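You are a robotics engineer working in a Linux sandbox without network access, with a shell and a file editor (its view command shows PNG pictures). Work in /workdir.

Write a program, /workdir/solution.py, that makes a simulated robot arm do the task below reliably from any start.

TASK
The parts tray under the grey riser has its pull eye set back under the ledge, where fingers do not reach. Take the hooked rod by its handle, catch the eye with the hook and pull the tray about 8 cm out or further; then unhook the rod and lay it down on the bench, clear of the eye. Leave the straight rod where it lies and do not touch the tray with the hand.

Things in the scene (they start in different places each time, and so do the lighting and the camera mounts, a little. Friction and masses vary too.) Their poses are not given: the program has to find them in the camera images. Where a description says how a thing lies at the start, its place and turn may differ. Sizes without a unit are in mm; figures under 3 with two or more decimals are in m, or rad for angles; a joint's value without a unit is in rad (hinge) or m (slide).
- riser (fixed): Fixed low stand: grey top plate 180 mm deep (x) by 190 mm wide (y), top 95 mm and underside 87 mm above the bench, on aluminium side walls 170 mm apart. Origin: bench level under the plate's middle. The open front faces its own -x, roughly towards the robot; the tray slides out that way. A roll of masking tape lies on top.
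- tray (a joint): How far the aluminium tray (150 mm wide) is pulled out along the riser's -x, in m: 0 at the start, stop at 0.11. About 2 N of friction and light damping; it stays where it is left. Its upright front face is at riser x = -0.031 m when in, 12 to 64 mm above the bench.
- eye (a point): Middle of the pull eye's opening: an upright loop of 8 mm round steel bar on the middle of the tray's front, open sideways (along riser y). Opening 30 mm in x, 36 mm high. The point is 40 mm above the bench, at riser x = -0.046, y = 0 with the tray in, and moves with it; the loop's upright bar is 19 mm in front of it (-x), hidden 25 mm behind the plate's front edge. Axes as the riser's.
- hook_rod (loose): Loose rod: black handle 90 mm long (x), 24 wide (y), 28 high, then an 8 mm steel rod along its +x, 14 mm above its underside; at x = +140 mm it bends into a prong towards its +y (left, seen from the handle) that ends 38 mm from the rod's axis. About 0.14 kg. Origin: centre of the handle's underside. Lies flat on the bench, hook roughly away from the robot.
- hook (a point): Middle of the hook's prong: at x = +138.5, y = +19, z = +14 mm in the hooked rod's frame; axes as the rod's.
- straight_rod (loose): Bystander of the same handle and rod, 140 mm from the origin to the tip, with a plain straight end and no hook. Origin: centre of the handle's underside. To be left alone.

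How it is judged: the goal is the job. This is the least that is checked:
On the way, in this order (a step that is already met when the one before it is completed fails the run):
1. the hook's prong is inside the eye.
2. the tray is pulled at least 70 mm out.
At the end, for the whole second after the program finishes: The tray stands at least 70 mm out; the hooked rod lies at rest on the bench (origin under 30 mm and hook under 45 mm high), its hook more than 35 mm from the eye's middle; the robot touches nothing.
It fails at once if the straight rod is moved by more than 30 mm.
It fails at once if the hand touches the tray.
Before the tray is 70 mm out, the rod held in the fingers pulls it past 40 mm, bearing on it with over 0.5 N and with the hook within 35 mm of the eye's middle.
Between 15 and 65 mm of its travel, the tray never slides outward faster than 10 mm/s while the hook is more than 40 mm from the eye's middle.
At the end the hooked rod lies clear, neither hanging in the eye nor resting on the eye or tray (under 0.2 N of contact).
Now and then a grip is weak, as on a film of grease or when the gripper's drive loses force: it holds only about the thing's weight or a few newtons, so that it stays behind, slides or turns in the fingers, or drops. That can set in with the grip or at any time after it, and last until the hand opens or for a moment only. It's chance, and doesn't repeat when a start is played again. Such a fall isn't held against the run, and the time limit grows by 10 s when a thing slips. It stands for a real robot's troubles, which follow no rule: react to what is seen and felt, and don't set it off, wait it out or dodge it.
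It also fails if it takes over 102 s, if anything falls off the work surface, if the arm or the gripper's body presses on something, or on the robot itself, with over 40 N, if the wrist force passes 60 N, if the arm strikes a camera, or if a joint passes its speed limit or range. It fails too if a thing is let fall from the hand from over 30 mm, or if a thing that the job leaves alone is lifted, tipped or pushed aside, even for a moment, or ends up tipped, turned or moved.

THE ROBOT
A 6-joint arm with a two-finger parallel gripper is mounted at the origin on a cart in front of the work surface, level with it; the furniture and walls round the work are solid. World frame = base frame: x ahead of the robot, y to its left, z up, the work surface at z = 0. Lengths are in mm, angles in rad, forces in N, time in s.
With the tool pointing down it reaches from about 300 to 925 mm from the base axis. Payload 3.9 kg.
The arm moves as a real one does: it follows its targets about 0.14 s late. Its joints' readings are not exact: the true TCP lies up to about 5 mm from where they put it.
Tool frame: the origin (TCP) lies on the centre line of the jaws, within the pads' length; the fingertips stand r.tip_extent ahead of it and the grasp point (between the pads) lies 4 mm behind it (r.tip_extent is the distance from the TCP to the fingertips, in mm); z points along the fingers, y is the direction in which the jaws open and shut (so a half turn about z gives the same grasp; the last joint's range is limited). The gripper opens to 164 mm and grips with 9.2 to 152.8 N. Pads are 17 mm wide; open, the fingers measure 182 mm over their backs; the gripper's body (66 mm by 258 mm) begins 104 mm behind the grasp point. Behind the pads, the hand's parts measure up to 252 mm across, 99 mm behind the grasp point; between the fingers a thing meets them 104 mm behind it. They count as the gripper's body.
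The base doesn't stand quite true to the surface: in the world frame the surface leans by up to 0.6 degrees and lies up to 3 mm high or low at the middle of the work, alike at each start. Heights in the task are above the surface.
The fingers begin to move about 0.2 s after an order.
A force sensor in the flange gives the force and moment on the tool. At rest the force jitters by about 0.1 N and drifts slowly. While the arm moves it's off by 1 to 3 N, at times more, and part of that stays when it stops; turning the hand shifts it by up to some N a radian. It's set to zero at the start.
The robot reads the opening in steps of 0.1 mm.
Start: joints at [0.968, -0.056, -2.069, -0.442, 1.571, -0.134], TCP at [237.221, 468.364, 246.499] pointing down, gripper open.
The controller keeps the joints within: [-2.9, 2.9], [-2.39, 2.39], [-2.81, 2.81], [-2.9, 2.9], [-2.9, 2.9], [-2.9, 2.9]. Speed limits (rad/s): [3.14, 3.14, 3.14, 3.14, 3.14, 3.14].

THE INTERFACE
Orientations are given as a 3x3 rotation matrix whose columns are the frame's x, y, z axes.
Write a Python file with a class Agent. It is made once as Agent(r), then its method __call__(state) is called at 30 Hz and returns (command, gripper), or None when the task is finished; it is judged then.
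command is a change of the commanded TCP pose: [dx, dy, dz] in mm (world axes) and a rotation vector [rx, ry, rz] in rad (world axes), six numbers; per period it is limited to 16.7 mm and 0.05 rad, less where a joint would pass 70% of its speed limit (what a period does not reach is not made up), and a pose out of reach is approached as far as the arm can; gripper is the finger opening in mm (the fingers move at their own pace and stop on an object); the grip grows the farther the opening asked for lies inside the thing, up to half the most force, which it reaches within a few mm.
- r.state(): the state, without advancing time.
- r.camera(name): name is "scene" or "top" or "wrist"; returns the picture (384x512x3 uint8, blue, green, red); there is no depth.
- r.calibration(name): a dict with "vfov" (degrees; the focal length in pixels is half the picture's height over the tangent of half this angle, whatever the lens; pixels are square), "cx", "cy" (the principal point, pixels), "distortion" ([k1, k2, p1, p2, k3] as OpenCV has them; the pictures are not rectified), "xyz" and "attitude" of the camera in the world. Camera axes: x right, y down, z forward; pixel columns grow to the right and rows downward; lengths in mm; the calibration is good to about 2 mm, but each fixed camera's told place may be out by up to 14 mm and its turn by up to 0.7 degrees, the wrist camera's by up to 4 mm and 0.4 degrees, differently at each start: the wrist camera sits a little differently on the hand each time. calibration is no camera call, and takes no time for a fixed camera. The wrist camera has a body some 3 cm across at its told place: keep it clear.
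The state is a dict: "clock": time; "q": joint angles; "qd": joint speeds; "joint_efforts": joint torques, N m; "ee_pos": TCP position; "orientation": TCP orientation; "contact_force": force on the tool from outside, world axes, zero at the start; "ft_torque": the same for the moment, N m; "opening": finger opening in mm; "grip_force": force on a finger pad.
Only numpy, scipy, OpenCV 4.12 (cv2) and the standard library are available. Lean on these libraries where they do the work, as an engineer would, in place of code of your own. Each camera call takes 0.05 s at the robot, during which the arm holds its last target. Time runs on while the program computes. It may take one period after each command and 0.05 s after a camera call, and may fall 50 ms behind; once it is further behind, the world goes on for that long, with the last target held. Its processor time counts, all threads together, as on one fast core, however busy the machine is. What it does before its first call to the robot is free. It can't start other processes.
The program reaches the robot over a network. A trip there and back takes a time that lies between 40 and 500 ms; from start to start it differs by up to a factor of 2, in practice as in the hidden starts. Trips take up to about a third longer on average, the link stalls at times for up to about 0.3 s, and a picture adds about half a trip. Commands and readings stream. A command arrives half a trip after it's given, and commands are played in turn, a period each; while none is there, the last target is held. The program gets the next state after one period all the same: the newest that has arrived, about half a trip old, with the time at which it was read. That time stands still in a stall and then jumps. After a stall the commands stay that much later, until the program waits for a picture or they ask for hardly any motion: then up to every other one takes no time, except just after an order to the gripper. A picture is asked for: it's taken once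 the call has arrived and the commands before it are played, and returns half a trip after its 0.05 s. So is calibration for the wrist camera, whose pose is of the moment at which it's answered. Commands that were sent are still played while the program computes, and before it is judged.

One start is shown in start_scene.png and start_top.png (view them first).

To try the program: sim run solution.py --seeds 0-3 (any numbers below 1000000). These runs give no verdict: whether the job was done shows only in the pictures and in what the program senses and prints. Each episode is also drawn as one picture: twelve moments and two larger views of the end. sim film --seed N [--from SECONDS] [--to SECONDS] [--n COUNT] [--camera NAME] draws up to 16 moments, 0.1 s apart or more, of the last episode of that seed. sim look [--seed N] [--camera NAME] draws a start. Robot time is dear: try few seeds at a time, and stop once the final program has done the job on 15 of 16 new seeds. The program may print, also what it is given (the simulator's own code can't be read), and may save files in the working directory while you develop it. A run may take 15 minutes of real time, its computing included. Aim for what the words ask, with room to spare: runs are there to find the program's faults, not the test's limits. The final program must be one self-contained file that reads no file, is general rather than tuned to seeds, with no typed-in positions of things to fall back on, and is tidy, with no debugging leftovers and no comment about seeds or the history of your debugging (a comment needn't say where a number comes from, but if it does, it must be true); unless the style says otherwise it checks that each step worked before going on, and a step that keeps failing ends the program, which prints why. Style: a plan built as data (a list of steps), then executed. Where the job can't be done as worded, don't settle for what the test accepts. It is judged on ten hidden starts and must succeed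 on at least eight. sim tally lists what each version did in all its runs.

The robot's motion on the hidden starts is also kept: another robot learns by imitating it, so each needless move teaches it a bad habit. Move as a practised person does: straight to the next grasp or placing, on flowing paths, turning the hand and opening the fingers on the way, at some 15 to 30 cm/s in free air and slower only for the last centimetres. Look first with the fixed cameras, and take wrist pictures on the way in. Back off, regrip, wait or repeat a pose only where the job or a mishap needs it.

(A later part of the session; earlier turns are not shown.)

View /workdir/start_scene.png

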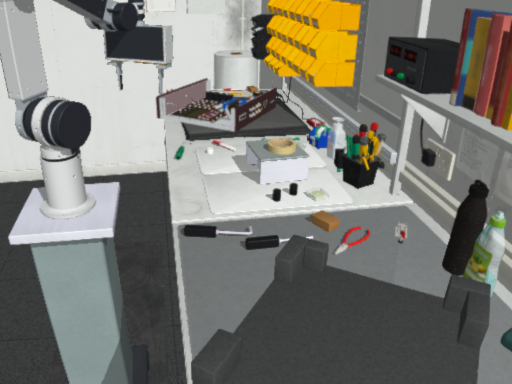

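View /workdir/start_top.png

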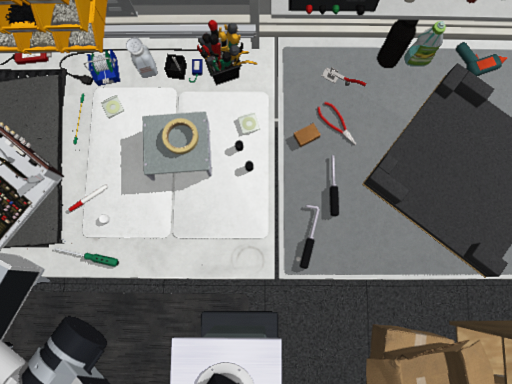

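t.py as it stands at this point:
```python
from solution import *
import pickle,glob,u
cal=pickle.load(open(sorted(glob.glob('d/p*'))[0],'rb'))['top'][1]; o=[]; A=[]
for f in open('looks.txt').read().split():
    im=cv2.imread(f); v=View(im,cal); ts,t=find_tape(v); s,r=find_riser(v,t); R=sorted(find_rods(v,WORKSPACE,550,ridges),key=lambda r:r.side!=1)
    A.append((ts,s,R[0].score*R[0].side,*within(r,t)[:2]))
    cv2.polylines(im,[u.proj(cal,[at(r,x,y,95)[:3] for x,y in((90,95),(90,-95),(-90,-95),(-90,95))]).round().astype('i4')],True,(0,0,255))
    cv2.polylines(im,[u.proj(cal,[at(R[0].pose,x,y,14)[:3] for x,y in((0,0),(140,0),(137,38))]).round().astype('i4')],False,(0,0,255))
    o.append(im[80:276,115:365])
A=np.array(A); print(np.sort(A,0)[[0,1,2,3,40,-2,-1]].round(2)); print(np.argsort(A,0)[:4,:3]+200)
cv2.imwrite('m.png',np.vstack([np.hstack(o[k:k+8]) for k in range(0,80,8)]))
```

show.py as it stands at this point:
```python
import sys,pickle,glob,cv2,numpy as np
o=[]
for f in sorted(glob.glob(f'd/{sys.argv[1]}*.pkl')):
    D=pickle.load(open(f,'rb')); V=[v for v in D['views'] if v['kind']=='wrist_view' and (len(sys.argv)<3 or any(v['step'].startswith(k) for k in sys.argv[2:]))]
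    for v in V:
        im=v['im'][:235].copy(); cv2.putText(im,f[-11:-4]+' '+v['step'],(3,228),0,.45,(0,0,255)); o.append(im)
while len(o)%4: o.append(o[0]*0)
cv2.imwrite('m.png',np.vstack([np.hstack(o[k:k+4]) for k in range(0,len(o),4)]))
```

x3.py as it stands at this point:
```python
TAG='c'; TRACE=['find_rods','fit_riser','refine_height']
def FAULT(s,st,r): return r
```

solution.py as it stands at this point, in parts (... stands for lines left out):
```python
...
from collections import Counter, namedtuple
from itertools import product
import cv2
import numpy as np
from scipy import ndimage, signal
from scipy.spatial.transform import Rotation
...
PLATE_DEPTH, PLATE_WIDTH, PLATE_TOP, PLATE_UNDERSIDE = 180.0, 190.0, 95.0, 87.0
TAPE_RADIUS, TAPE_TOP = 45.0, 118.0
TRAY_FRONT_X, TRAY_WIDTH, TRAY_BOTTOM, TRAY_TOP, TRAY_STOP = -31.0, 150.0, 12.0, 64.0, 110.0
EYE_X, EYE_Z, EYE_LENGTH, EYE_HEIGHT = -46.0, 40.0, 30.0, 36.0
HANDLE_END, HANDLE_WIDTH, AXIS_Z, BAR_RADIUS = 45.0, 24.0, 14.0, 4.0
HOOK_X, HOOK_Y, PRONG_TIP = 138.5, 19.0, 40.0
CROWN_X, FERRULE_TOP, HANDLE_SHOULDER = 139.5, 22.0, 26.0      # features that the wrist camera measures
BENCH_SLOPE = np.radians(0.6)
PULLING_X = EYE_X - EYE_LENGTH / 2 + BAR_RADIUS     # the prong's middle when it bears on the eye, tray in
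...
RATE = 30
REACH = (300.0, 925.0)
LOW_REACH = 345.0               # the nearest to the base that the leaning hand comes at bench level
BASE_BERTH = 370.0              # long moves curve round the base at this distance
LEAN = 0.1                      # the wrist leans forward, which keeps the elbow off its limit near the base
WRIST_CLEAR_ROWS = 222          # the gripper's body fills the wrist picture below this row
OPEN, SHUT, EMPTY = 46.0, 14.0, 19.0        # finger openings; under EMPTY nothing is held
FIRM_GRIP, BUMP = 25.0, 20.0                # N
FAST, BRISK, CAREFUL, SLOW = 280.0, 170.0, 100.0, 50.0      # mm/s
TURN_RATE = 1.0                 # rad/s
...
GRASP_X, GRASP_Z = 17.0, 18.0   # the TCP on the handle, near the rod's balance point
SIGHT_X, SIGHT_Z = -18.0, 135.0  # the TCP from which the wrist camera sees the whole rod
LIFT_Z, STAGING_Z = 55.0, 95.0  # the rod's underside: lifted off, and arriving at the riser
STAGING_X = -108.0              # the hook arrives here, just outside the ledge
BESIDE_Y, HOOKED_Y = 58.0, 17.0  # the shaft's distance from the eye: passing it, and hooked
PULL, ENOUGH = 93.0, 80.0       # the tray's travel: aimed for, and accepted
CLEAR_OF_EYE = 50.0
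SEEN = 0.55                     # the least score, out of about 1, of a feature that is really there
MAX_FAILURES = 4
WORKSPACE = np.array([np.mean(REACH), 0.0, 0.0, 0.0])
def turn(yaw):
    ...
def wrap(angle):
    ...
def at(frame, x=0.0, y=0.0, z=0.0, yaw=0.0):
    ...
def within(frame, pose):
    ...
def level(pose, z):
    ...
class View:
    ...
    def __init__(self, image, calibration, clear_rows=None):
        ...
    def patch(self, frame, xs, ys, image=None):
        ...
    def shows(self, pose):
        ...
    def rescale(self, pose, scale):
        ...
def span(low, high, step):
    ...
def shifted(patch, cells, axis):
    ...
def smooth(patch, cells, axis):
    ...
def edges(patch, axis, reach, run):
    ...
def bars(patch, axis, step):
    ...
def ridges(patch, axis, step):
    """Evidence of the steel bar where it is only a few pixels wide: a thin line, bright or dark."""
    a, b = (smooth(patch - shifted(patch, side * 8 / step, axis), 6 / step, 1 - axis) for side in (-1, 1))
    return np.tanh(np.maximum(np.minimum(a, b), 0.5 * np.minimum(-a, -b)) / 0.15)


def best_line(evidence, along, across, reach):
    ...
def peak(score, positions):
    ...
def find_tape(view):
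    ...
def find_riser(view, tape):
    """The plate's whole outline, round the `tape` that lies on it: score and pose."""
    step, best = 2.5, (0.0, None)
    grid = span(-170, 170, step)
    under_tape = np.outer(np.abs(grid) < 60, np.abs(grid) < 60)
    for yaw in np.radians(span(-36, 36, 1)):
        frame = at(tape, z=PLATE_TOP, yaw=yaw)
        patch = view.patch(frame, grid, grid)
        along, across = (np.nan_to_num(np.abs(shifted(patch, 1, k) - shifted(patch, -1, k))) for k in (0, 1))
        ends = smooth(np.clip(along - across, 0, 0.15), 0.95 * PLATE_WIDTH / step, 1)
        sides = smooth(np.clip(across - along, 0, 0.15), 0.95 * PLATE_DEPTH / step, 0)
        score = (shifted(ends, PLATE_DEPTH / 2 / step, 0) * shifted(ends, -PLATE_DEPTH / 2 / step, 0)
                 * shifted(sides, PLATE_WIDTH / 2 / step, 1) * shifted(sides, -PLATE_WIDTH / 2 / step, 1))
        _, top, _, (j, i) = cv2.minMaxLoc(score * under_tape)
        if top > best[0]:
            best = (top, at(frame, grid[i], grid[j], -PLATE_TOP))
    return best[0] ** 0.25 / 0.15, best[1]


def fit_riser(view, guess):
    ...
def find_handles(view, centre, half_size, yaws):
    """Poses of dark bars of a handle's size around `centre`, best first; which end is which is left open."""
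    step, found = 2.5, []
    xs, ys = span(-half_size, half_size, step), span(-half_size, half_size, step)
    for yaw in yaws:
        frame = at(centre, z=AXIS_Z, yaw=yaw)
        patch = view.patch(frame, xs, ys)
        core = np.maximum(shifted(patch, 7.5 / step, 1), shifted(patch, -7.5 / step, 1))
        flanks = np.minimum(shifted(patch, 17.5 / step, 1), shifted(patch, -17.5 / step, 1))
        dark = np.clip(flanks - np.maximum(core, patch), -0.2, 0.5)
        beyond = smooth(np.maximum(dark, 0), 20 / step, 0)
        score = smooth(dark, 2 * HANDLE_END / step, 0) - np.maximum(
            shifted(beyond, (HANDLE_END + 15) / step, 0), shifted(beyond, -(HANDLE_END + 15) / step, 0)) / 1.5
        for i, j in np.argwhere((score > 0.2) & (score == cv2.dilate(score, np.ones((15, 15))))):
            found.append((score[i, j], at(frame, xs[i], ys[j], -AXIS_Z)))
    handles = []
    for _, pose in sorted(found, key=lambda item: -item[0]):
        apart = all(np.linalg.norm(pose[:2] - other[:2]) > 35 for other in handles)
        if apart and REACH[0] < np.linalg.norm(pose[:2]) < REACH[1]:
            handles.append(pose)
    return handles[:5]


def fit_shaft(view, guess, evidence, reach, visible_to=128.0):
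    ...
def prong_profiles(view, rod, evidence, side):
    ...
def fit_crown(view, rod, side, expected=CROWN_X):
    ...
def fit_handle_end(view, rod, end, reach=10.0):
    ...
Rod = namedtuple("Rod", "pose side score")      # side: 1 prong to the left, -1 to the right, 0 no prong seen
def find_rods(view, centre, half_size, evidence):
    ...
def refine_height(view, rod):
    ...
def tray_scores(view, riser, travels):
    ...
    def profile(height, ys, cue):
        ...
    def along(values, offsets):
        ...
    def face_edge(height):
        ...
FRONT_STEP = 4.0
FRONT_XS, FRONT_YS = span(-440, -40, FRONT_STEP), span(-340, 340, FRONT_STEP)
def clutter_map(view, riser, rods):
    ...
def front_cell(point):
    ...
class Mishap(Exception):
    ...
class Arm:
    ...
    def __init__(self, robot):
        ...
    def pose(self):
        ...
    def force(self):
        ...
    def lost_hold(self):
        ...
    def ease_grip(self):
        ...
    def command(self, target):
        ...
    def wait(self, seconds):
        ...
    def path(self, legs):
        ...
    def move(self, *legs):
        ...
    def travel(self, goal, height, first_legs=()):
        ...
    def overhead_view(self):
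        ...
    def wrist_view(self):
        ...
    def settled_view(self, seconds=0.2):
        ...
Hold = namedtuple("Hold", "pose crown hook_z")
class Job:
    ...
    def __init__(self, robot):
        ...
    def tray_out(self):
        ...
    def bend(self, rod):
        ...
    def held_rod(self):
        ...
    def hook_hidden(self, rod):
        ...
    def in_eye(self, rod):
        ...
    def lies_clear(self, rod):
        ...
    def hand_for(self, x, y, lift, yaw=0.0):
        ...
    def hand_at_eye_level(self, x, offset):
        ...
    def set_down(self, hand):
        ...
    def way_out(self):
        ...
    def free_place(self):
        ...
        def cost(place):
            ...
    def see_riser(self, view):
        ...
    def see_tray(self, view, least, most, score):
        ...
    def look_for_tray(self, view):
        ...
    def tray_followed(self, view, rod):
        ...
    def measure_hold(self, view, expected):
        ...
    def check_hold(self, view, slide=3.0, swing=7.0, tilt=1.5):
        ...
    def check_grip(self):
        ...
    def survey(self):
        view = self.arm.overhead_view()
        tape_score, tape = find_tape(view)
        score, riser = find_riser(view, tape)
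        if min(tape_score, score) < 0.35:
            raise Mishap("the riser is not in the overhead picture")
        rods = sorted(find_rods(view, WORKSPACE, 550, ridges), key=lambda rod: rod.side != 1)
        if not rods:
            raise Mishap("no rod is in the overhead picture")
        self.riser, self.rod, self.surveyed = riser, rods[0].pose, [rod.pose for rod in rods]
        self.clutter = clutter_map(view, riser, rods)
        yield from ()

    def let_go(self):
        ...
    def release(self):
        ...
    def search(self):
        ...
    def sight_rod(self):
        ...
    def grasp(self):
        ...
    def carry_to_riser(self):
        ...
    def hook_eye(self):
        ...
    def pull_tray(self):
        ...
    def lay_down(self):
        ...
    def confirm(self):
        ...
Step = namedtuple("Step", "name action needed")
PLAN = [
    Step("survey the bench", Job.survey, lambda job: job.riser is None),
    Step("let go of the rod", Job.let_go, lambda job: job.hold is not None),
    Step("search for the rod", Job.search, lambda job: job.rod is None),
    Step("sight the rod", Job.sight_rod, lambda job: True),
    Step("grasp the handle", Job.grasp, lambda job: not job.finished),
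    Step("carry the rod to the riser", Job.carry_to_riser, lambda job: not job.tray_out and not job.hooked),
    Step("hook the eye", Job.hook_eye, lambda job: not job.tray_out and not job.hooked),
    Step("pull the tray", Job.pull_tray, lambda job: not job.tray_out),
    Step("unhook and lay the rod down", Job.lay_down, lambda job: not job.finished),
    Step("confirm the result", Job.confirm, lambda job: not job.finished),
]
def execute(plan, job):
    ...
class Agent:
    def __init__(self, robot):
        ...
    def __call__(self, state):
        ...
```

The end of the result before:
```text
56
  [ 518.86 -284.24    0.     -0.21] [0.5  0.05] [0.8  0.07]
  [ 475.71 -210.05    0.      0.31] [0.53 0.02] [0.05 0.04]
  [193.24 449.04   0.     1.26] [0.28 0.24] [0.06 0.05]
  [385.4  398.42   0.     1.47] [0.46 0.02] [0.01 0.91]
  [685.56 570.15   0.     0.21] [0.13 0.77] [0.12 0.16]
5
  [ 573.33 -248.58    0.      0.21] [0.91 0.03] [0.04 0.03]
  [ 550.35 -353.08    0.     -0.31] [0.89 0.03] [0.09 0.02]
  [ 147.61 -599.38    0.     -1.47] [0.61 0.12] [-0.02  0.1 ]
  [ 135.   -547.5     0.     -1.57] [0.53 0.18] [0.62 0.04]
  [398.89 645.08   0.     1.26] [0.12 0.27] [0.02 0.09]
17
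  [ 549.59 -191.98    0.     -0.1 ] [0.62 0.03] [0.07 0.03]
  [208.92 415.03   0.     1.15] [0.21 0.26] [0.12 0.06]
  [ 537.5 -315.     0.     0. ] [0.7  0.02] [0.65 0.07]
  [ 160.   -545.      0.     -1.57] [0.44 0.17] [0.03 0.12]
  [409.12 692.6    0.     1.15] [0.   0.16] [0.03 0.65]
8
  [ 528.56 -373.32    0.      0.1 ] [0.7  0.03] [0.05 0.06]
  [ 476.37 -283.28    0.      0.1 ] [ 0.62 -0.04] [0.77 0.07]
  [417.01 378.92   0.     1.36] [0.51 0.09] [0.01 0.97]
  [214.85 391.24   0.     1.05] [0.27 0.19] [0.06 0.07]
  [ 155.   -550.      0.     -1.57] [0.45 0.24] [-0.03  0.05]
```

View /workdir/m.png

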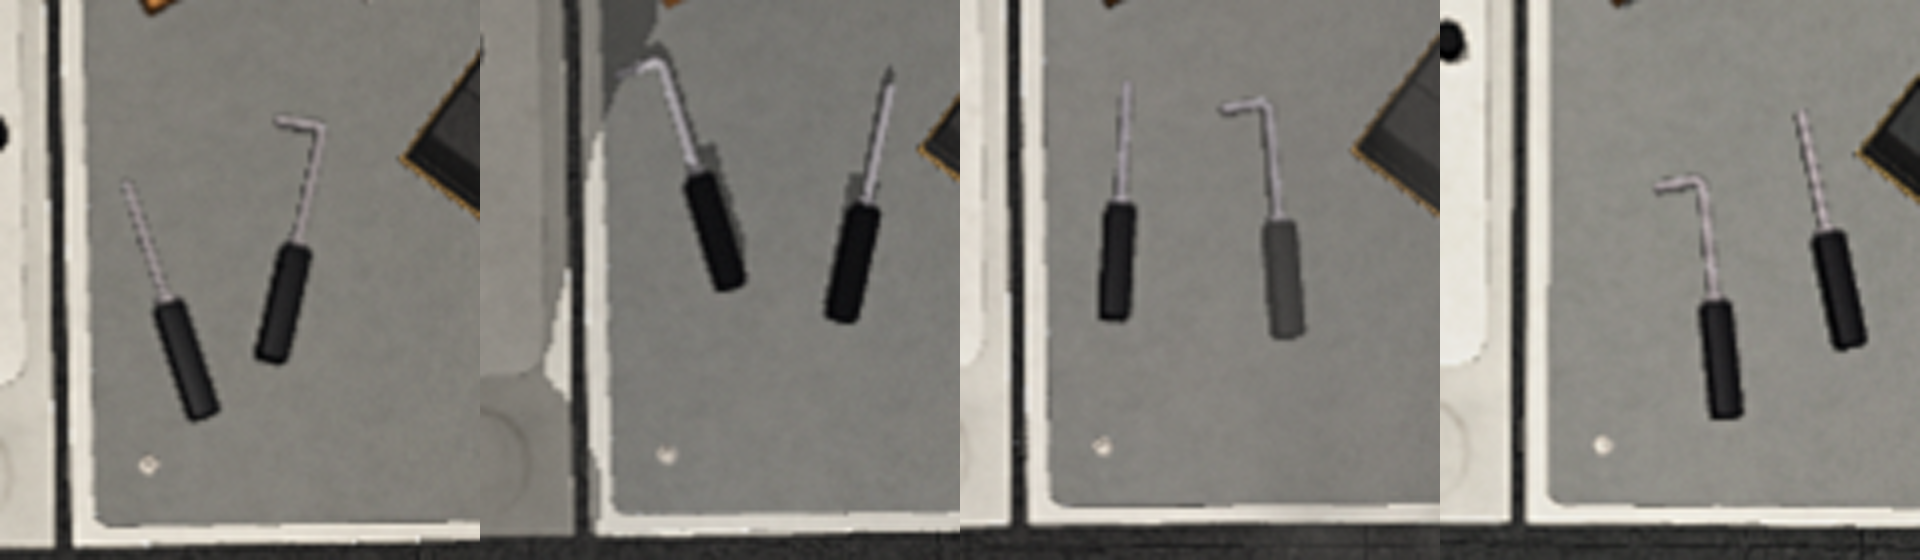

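```bash
cd /workdir; python3 - <<'E'
s=open('solution.py').read()
def rep(a,b):
    global s
    assert s.count(a)==1,(s.count(a),a); s=s.replace(a,b)
def between(a,b,new):
    global s
    i=s.index(a); j=s.index(b,i); s=s[:i]+new+s[j:]
rep("0.5 * np.minimum(-a, -b)) / 0.15)","0.5 * np.minimum(-a, -b)) / 0.09)")
rep("(score > 0.2) &","(score > 0.12) &"); rep("handles[:5]","handles[:6]")
between("        score = (shifted(ends, PLATE_DEPTH","        _, top, _, (j, i) = cv2.minMaxLoc(score * under",'''        score = np.prod([border(lines, axis, sign, size / 2) for sign in (-1, 1)
                         for lines, axis, size in ((ends, 0, PLATE_DEPTH), (sides, 1, PLATE_WIDTH))], 0)
''')
rep('''    under_tape = np.outer(np.abs(grid) < 60, np.abs(grid) < 60)
''','''    under_tape = np.outer(np.abs(grid) < 60, np.abs(grid) < 60)

    def border(lines, axis, sign, distance):
        """An edge at this distance; with another just inside it, it is more likely that of the plate's shadow."""
        inside = np.max([shifted(lines, sign * (distance - inset) / step, axis) for inset in span(10, 30, step)], 0)
        return np.maximum(shifted(lines, sign * distance / step, axis) - 0.6 * inside, 0.01)

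''')
rep("min(tape_score, score) < 0.35","min(tape_score, score) < 0.25")
open('solution.py','w').write(s)
E
time python3 t.py
```

View /workdir/m.png

```text
[[  0.82   0.41   0.    10.   -27.5 ]
 [  0.83   0.43   0.68  10.   -27.5 ]
 [  0.83   0.45   0.73  10.   -27.5 ]
 [  0.84   0.51   0.77  10.   -25.  ]
 [  0.87   0.75   0.98  22.5   -0.  ]
 [  0.91   0.89   1.    37.5   30.  ]
 [  0.91   0.89   1.    57.5   30.  ]]
[[233 233 205]
 [234 201 256]
 [208 248 242]
 [223 249 217]]

real	0m29.920s
user	0m35.510s
sys	0m7.634s
```

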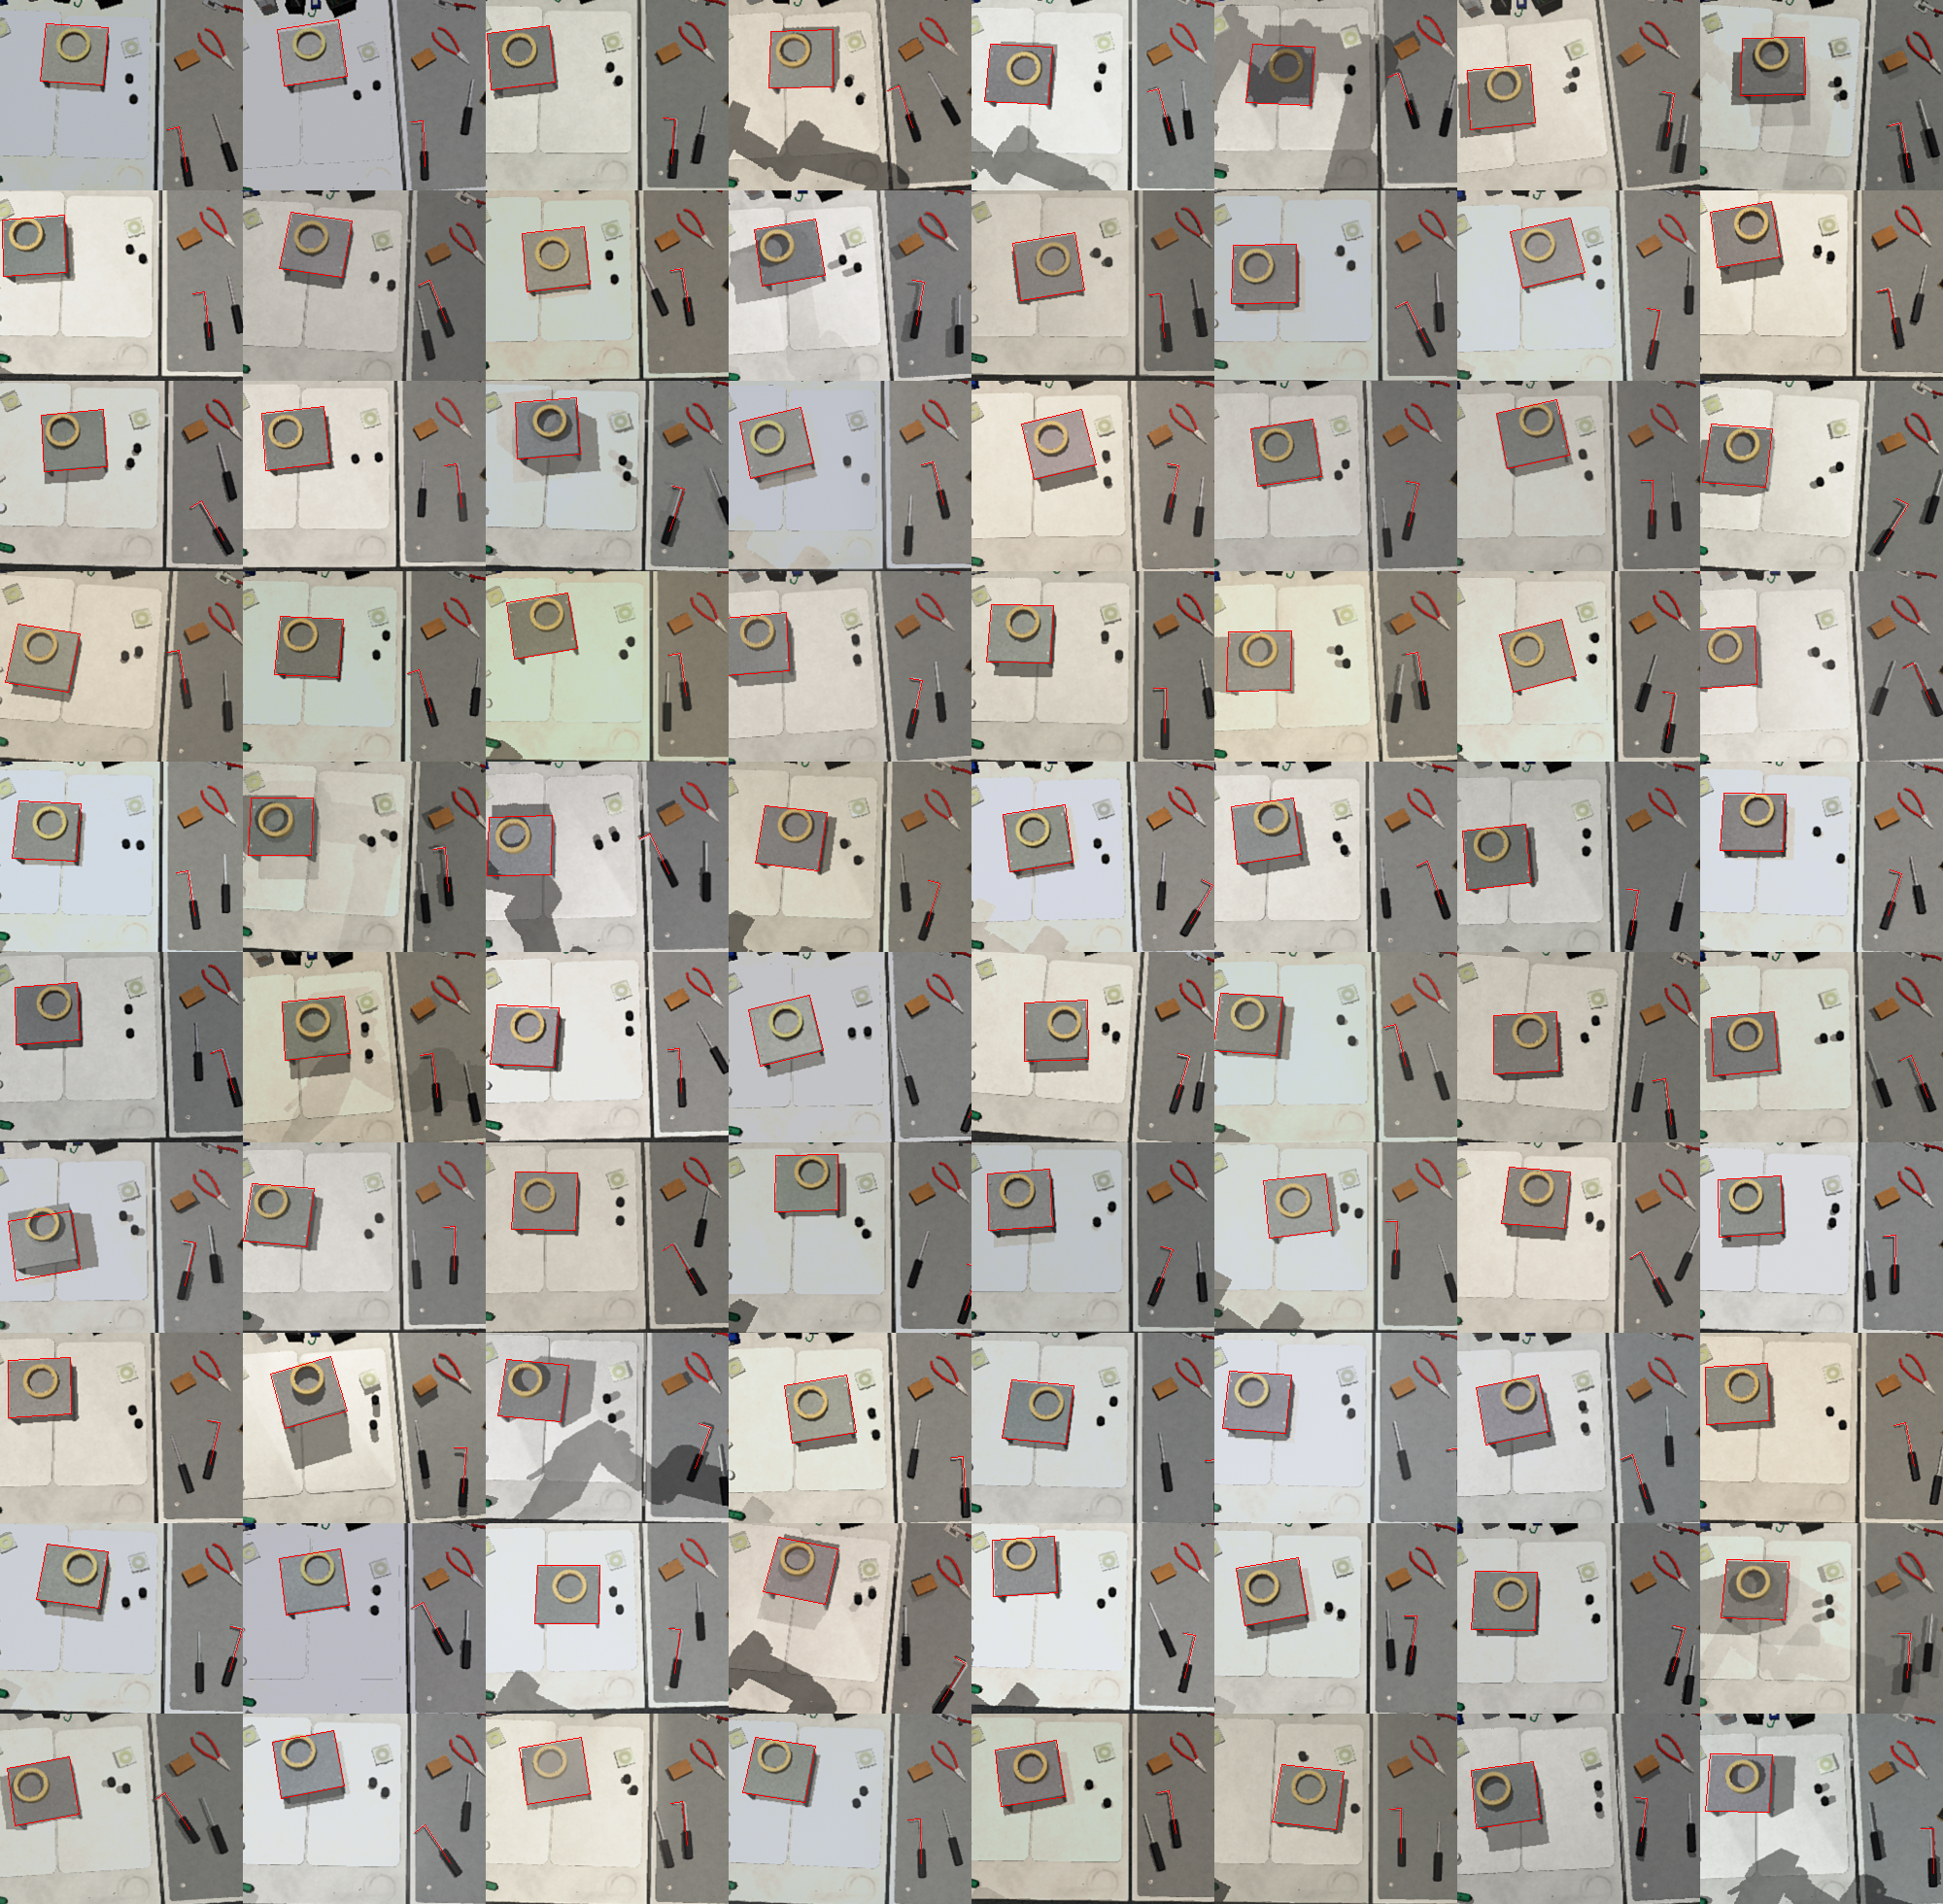

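```bash
cd /workdir; python3 - <<'E'
s=open('solution.py').read()
def rep(a,b):
    global s
    assert s.count(a)==1,(s.count(a),a); s=s.replace(a,b)
def between(a,b,new):
    global s
    i=s.index(a); j=s.index(b,i); s=s[:i]+new+s[j:]
between("    under_tape = np.outer","    for yaw in np.radians(span(-36",'''    under_tape = np.outer(*2 * [np.abs(grid) < PLATE_DEPTH / 2 - TAPE_RADIUS])
''')
between("        score = np.prod([border","        _, top, _, (j, i) = cv2.minMaxLoc(score * under",'''        # A front edge with another just behind it is more likely that of the plate's shadow.
        behind = np.max([shifted(ends, cells, 0) for cells in span(10 / step, 30 / step, 1)], 0)
        front = np.maximum(ends - 0.6 * behind, 0.01)
        score = (shifted(ends, PLATE_DEPTH / 2 / step, 0) * shifted(front, -PLATE_DEPTH / 2 / step, 0)
                 * shifted(sides, PLATE_WIDTH / 2 / step, 1) * shifted(sides, -PLATE_WIDTH / 2 / step, 1))
''')
open('solution.py','w').write(s)
E
python3 t.py; rm d/c*; cat solution.py x3.py devtail.py > dev.py; sed -i "s/TRACE=\['find_rods'/TRACE=['find_riser','find_rods'/" dev.py; for s in 201 205 233 234 258 271; do sim run dev.py --seeds $s | cut -c1-200 | grep -v '^1 run'; done; python3 show.py c
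```

View /workdir/m.png

```text
[[  0.82   0.43   0.    10.   -27.5 ]
 [  0.83   0.55   0.68  10.   -27.5 ]
 [  0.83   0.56   0.73  10.   -27.5 ]
 [  0.84   0.59   0.77  10.   -27.5 ]
 [  0.87   0.84   0.98  22.5   -0.  ]
 [  0.91   0.97   1.    35.    30.  ]
 [  0.91   0.97   1.    35.    30.  ]]
[[233 201 205]
 [234 233 256]
 [208 248 242]
 [223 249 217]]
seed 201: ran (18.85 s, 0.18 s of it while the program computed)
  peaks (forces smoothed over 0.04 s; joint_speed as a share of its limit): {'wrist_N': 14.66, 'joint_speed': 0.25}
  printed:
    0.2 > survey the bench
        find_riser (0.74, [770.31 122.83   0.     0.09])
        find_rods (([ 408.77 -204.12    0.     -0.06], 1, 0.98), ([ 540.83 -350.47    0.     -0.27], 0, 0.00), ([204.48 393.68   0.    -2.02], 0, 0.00))
    0.2 > sight the rod
        find_rods (([ 411.96 -216.61    0.     -0.06], 1, 1.30), ([ 606.88 -383.12    0.      2.88], 0, 0.00))
        refine_height [ 412.83 -216.6     0.85   -0.06]
    4.4 > grasp the handle
        hold ([-19.02   1.05 -18.    -0.01], 139.61, 14.00) hook [119.48   0.08] grip 76 23.63
    6.9 > carry the rod to the riser
        hold ([-19.04   0.55 -18.    -0.01], 139.63, 14.00) hook [119.46  -0.9 ] grip 76 23.63
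        fit_riser (1.11, [775.55 113.68  -1.87   0.1 ], 0.82)
    9.4 > hook the eye
        fit_riser (1.54, [774.57 113.84  -1.43   0.09], 0.78)
        hold ([-19.04   0.54 -18.    -0.01], None, 14.00) hook [119.46  -0.83] grip 76 23.63
    12.0 > pull the tray
        hold ([-19.04   0.31 -18.    -0.01], 139.76, 14.00) hook [119.46  -0.68] grip 76 23.63
        tray 87..115 best 0.87 at 92
    13.9 > unhook and lay the rod down
    15.7 > confirm the result
        find_rods (([497.36   4.46  -1.43   0.08], 1, 1.19), ([526.56   6.68  -1.43   0.08], 0, 0.00))
        tray 15..110 best 0.79 at 92
    Done: the tray is 91 mm out and the rod lies clear.
    min q3 -2.464 max fz 12.5 track [-0.02 -0.03 -0.05 -0.  ]
seed 201 drawn, picture: /workdir/pics/film_23_201.png
seed 205: ran (20.0 s, 0.12 s of it while the program computed)
  peaks (forces smoothed over 0.04 s; joint_speed as a share of its limit): {'wrist_N': 4.57, 'joint_speed': 0.39}
  printed:
    0.2 > survey the bench
        find_riser (0.62, [661.33 155.88   0.    -0.05])
        find_rods (([ 522.76 -350.84    0.     -0.28], 0, 0.00), ([ 547.69 -248.      0.      0.27], 0, 0.00))
    0.2 > sight the rod
        find_rods (([ 550.11 -251.85    0.      0.25], 1, 1.10), ([ 523.88 -356.73    0.     -0.26], 0, 0.00))
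        refine_height [ 549.94 -251.91    0.05    0.25]
    5.0 > grasp the handle
        hold ([-20.15   3.34 -18.    -0.01], 141.49, 14.00) hook [118.34   1.67] grip 76 23.63
    7.5 > carry the rod to the riser
        hold ([-20.13   1.93 -18.    -0.01], 141.72, 14.00) hook [118.37   1.24] grip 76 23.63
        fit_riser (1.29, [664.22 151.51   0.    -0.05], 0.88)
    10.3 > hook the eye
        fit_riser (1.91, [663.75 151.27   0.44  -0.06], 0.92)
        hold ([-20.12   2.7  -18.    -0.01], None, 14.00) hook [118.37   1.13] grip 76 23.63
    12.9 > pull the tray
        hold ([-20.1    2.42 -18.    -0.01], 141.59, 14.00) hook [118.4    1.36] grip 76 23.63
        tray 87..115 best 0.65 at 89
    14.8 > unhook and lay the rod down
    17.0 > confirm the result
        find_rods (([389.49  22.82   0.44   0.39], 1, 1.14))
        tray 15..110 best 0.04 at 104
    Done: the tray is 89 mm out and the rod lies clear.
    min q3 -2.608 max fz 4.8 track [-0.1   0.29 -0.02  0.  ]
seed 205 drawn, picture: /workdir/pics/film_24_205.png
seed 233: ran (18.85 s, 0.13 s of it while the program computed)
  peaks (forces smoothed over 0.04 s; joint_speed as a share of its limit): {'wrist_N': 3.94, 'joint_speed': 0.33}
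  printed:
    0.1 > survey the bench
        find_riser (0.61, [673.04 264.36   0.     0.05])
        find_rods (([ 520.76 -251.91    0.      0.12], 1, 1.00), ([ 464.86 -181.69    0.      0.12], 0, 0.00), ([ 569.04 -449.59    0.     -2.28], 0, 0.00))
    0.1 > sight the rod
        find_rods (([ 527.56 -274.04    0.      0.11], 1, 1.28), ([ 471.86 -204.9     0.      0.13], 0, 0.00))
        refine_height [ 527.62 -274.03   -0.04    0.11]
    4.5 > grasp the handle
        hold ([-18.43  -0.61 -18.     0.01], 139.91, 14.00) hook [120.06   0.28] grip 76 23.63
    6.7 > carry the rod to the riser
        hold ([-18.59   0.3  -18.    -0.01], 139.88, 14.00) hook [119.91  -0.45] grip 76 23.63
        fit_riser (1.12, [683.71 242.49  -4.41   0.03], 0.78)
    9.8 > hook the eye
        fit_riser (1.80, [682.75 243.43  -3.54   0.04], 0.90)
        hold ([-18.46  -0.2  -18.     0.  ], None, 14.00) hook [120.03   0.15] grip 76 23.63
    12.3 > pull the tray
        hold ([-18.59  -0.1  -18.     0.  ], 139.34, 14.00) hook [119.91  -0.03] grip 76 23.63
        tray 87..115 best 0.66 at 91
    14.1 > unhook and lay the rod down
    15.9 > confirm the result
        find_rods (([400.42 146.85  -3.54   0.03], 1, 1.12))
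        tray 15..110 best 0.73 at 91
    Done: the tray is 90 mm out and the rod lies clear.
    min q3 -2.502 max fz 4.5 track [ 0.04  0.02  0.02 -0.  ]
seed 233 drawn, picture: /workdir/pics/film_25_233.png
seed 234: ran (21.23 s, 0.33 s of it while the program computed)
  peaks (forces smoothed over 0.04 s; joint_speed as a share of its limit): {'wrist_N': 5.51, 'joint_speed': 0.37}
  printed:
    0.2 > survey the bench
        find_riser (0.75, [654.74 215.39   0.    -0.02])
        find_rods (([ 571.55 -231.48    0.      0.38], 1, 0.96), ([ 525.28 -345.87    0.     -0.08], 0, 0.00))
    0.2 > sight the rod
        find_rods (([ 575.   -229.24    0.      0.42], 1, 1.08), ([ 541.36 -236.93    0.      0.35], 0, 0.00))
        refine_height [ 575.47 -229.09   -1.73    0.42]
    5.1 > grasp the handle
        hold ([-19.59  -0.46 -18.    -0.04], 139.43, 14.00) hook [118.81  -5.96] grip 75 23.63
    7.6 > carry the rod to the riser
        hold ([-19.86  -1.28 -18.    -0.03], 139.82, 14.00) hook [118.56  -5.92] grip 75 23.63
        fit_riser (1.29, [656.64 223.1   -5.06  -0.01], 0.87)
    10.7 > hook the eye
        fit_riser (1.92, [656.68 223.35  -4.62  -0.01], 0.91)
        hold ([-19.87  -1.81 -18.    -0.03], None, 14.00) hook [118.58  -5.33] grip 75 23.63
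    13.5 > pull the tray
        hold ([-19.85  -1.23 -18.    -0.03], 139.79, 14.00) hook [118.58  -5.77] grip 75 23.63
        tray 87..115 best 0.76 at 91
    15.6 > unhook and lay the rod down
    17.9 > confirm the result
        find_rods (([395.88  63.47  -4.62   0.57], 1, 1.19))
        tray 15..110 best 0.05 at 97
    Done: the tray is 90 mm out and the rod lies clear.
    min q3 -2.587 max fz 6.0 track [0.02 0.15 0.11 0.  ]
seed 234 drawn, picture: /workdir/pics/film_26_234.png
seed 258: ran (19.76 s, 0.21 s of it while the program computed)
  peaks (forces smoothed over 0.04 s; joint_speed as a share of its limit): {'wrist_N': 5.45, 'joint_speed': 0.31}
  printed:
    0.2 > survey the bench
        find_riser (0.82, [701.15 196.44   0.    -0.07])
        find_rods (([ 491.19 -307.54    0.     -0.36], 1, 0.99), ([ 421.22 -402.72    0.      0.14], 0, 0.00))
    0.2 > sight the rod
        find_rods (([ 488.82 -309.02    0.     -0.39], 1, 1.28), ([ 416.72 -402.42    0.      0.1 ], 0, 0.00), ([ 453.8  -301.88    0.     -0.33], 0, 0.00))
        refine_height [ 488.62 -309.04   -1.72   -0.39]
    4.8 > grasp the handle
        hold ([-19.48  -1.73 -18.    -0.  ], 142.19, 14.00) hook [119.02  -1.99] grip 76 23.63
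    7.2 > carry the rod to the riser
        hold ([-19.39  -0.77 -18.    -0.01], 141.88, 14.00) hook [119.1   -2.09] grip 76 23.63
        fit_riser (1.09, [707.21 194.83  -1.87  -0.09], 0.82)
    10.3 > hook the eye
        fit_riser (1.83, [706.78 195.12  -1.43  -0.09], 0.90)
        hold ([-19.36   0.32 -18.    -0.02], None, 14.00) hook [119.1   -3.04] grip 76 23.63
    12.9 > pull the tray
        hold ([-19.28  -0.59 -18.    -0.01], 141.81, 14.00) hook [119.21  -2.3 ] grip 76 23.63
        tray 87..115 best 0.76 at 90
    14.9 > unhook and lay the rod down
    16.7 > confirm the result
        find_rods (([416.57 136.87  -1.43  -0.08], 1, 1.18))
        tray 15..110 best 0.72 at 90
    Done: the tray is 88 mm out and the rod lies clear.
    min q3 -2.47 max fz 5.7 track [ 0.04  0.02  0.02 -0.  ]
seed 258 drawn, picture: /workdir/pics/film_27_258.png
seed 271: ran (23.06 s, 0.29 s of it while the program computed)
  peaks (forces smoothed over 0.04 s; joint_speed as a share of its limit): {'wrist_N': 36.26, 'joint_speed': 0.32}
  printed:
    0.1 > survey the bench
        find_riser (0.65, [714.92 165.61   0.    -0.03])
        find_rods (([ 463.24 -306.84    0.     -0.1 ], 1, 1.00), ([ 527.57 -374.74    0.     -0.12], 0, 0.00))
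    0.1 > sight the rod
        find_rods (([ 451.96 -303.46    0.     -0.09], 1, 1.17), ([ 518.58 -372.75    0.     -0.12], 0, 0.00), ([ 403.12 -295.44    0.     -0.05], 0, 0.00))
        refine_height [ 454.17 -303.45    6.63   -0.09]
    4.6 > grasp the handle
    7.2 s, grasp the handle: the grip is weak
    7.2 > let go of the rod
    7.5 > sight the rod
        find_rods (([ 451.24 -306.45    0.     -0.09], 1, 1.18), ([ 518.34 -372.8     0.     -0.12], 0, 0.00))
        refine_height [ 453.21 -306.29    6.62   -0.09]
    9.0 > grasp the handle
        hold ([-18.95  -1.75 -18.    -0.02], 140.37, 14.00) hook [119.53  -4.04] grip 76 23.491
    11.2 > carry the rod to the riser
        hold ([-18.81  -1.32 -18.    -0.02], 140.12, 14.00) hook [119.65  -4.39] grip 76 23.491
        fit_riser (1.10, [711.09 174.99   1.23  -0.03], 0.85)
    14.0 > hook the eye
        fit_riser (1.79, [710.65 174.5    2.1   -0.03], 0.89)
        hold ([-18.89  -2.45 -18.    -0.01], None, 14.00) hook [119.6   -3.17] grip 76 23.491
    16.5 > pull the tray
        hold ([-18.81  -1.52 -18.    -0.02], 140.16, 14.00) hook [119.66  -4.27] grip 76 23.491
        tray 87..115 best 0.65 at 90
    18.3 > unhook and lay the rod down
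    20.1 > confirm the result
        find_rods (([420.77 100.15   2.1   -0.04], 1, 1.21))
        tray 15..110 best 0.59 at 92
    Done: the tray is 91 mm out and the rod lies clear.
    min q3 -2.476 max fz 31.3 track [ 0.09  0.08  0.08 -0.  ]
seed 271 drawn, picture: /workdir/pics/film_28_271.png
```

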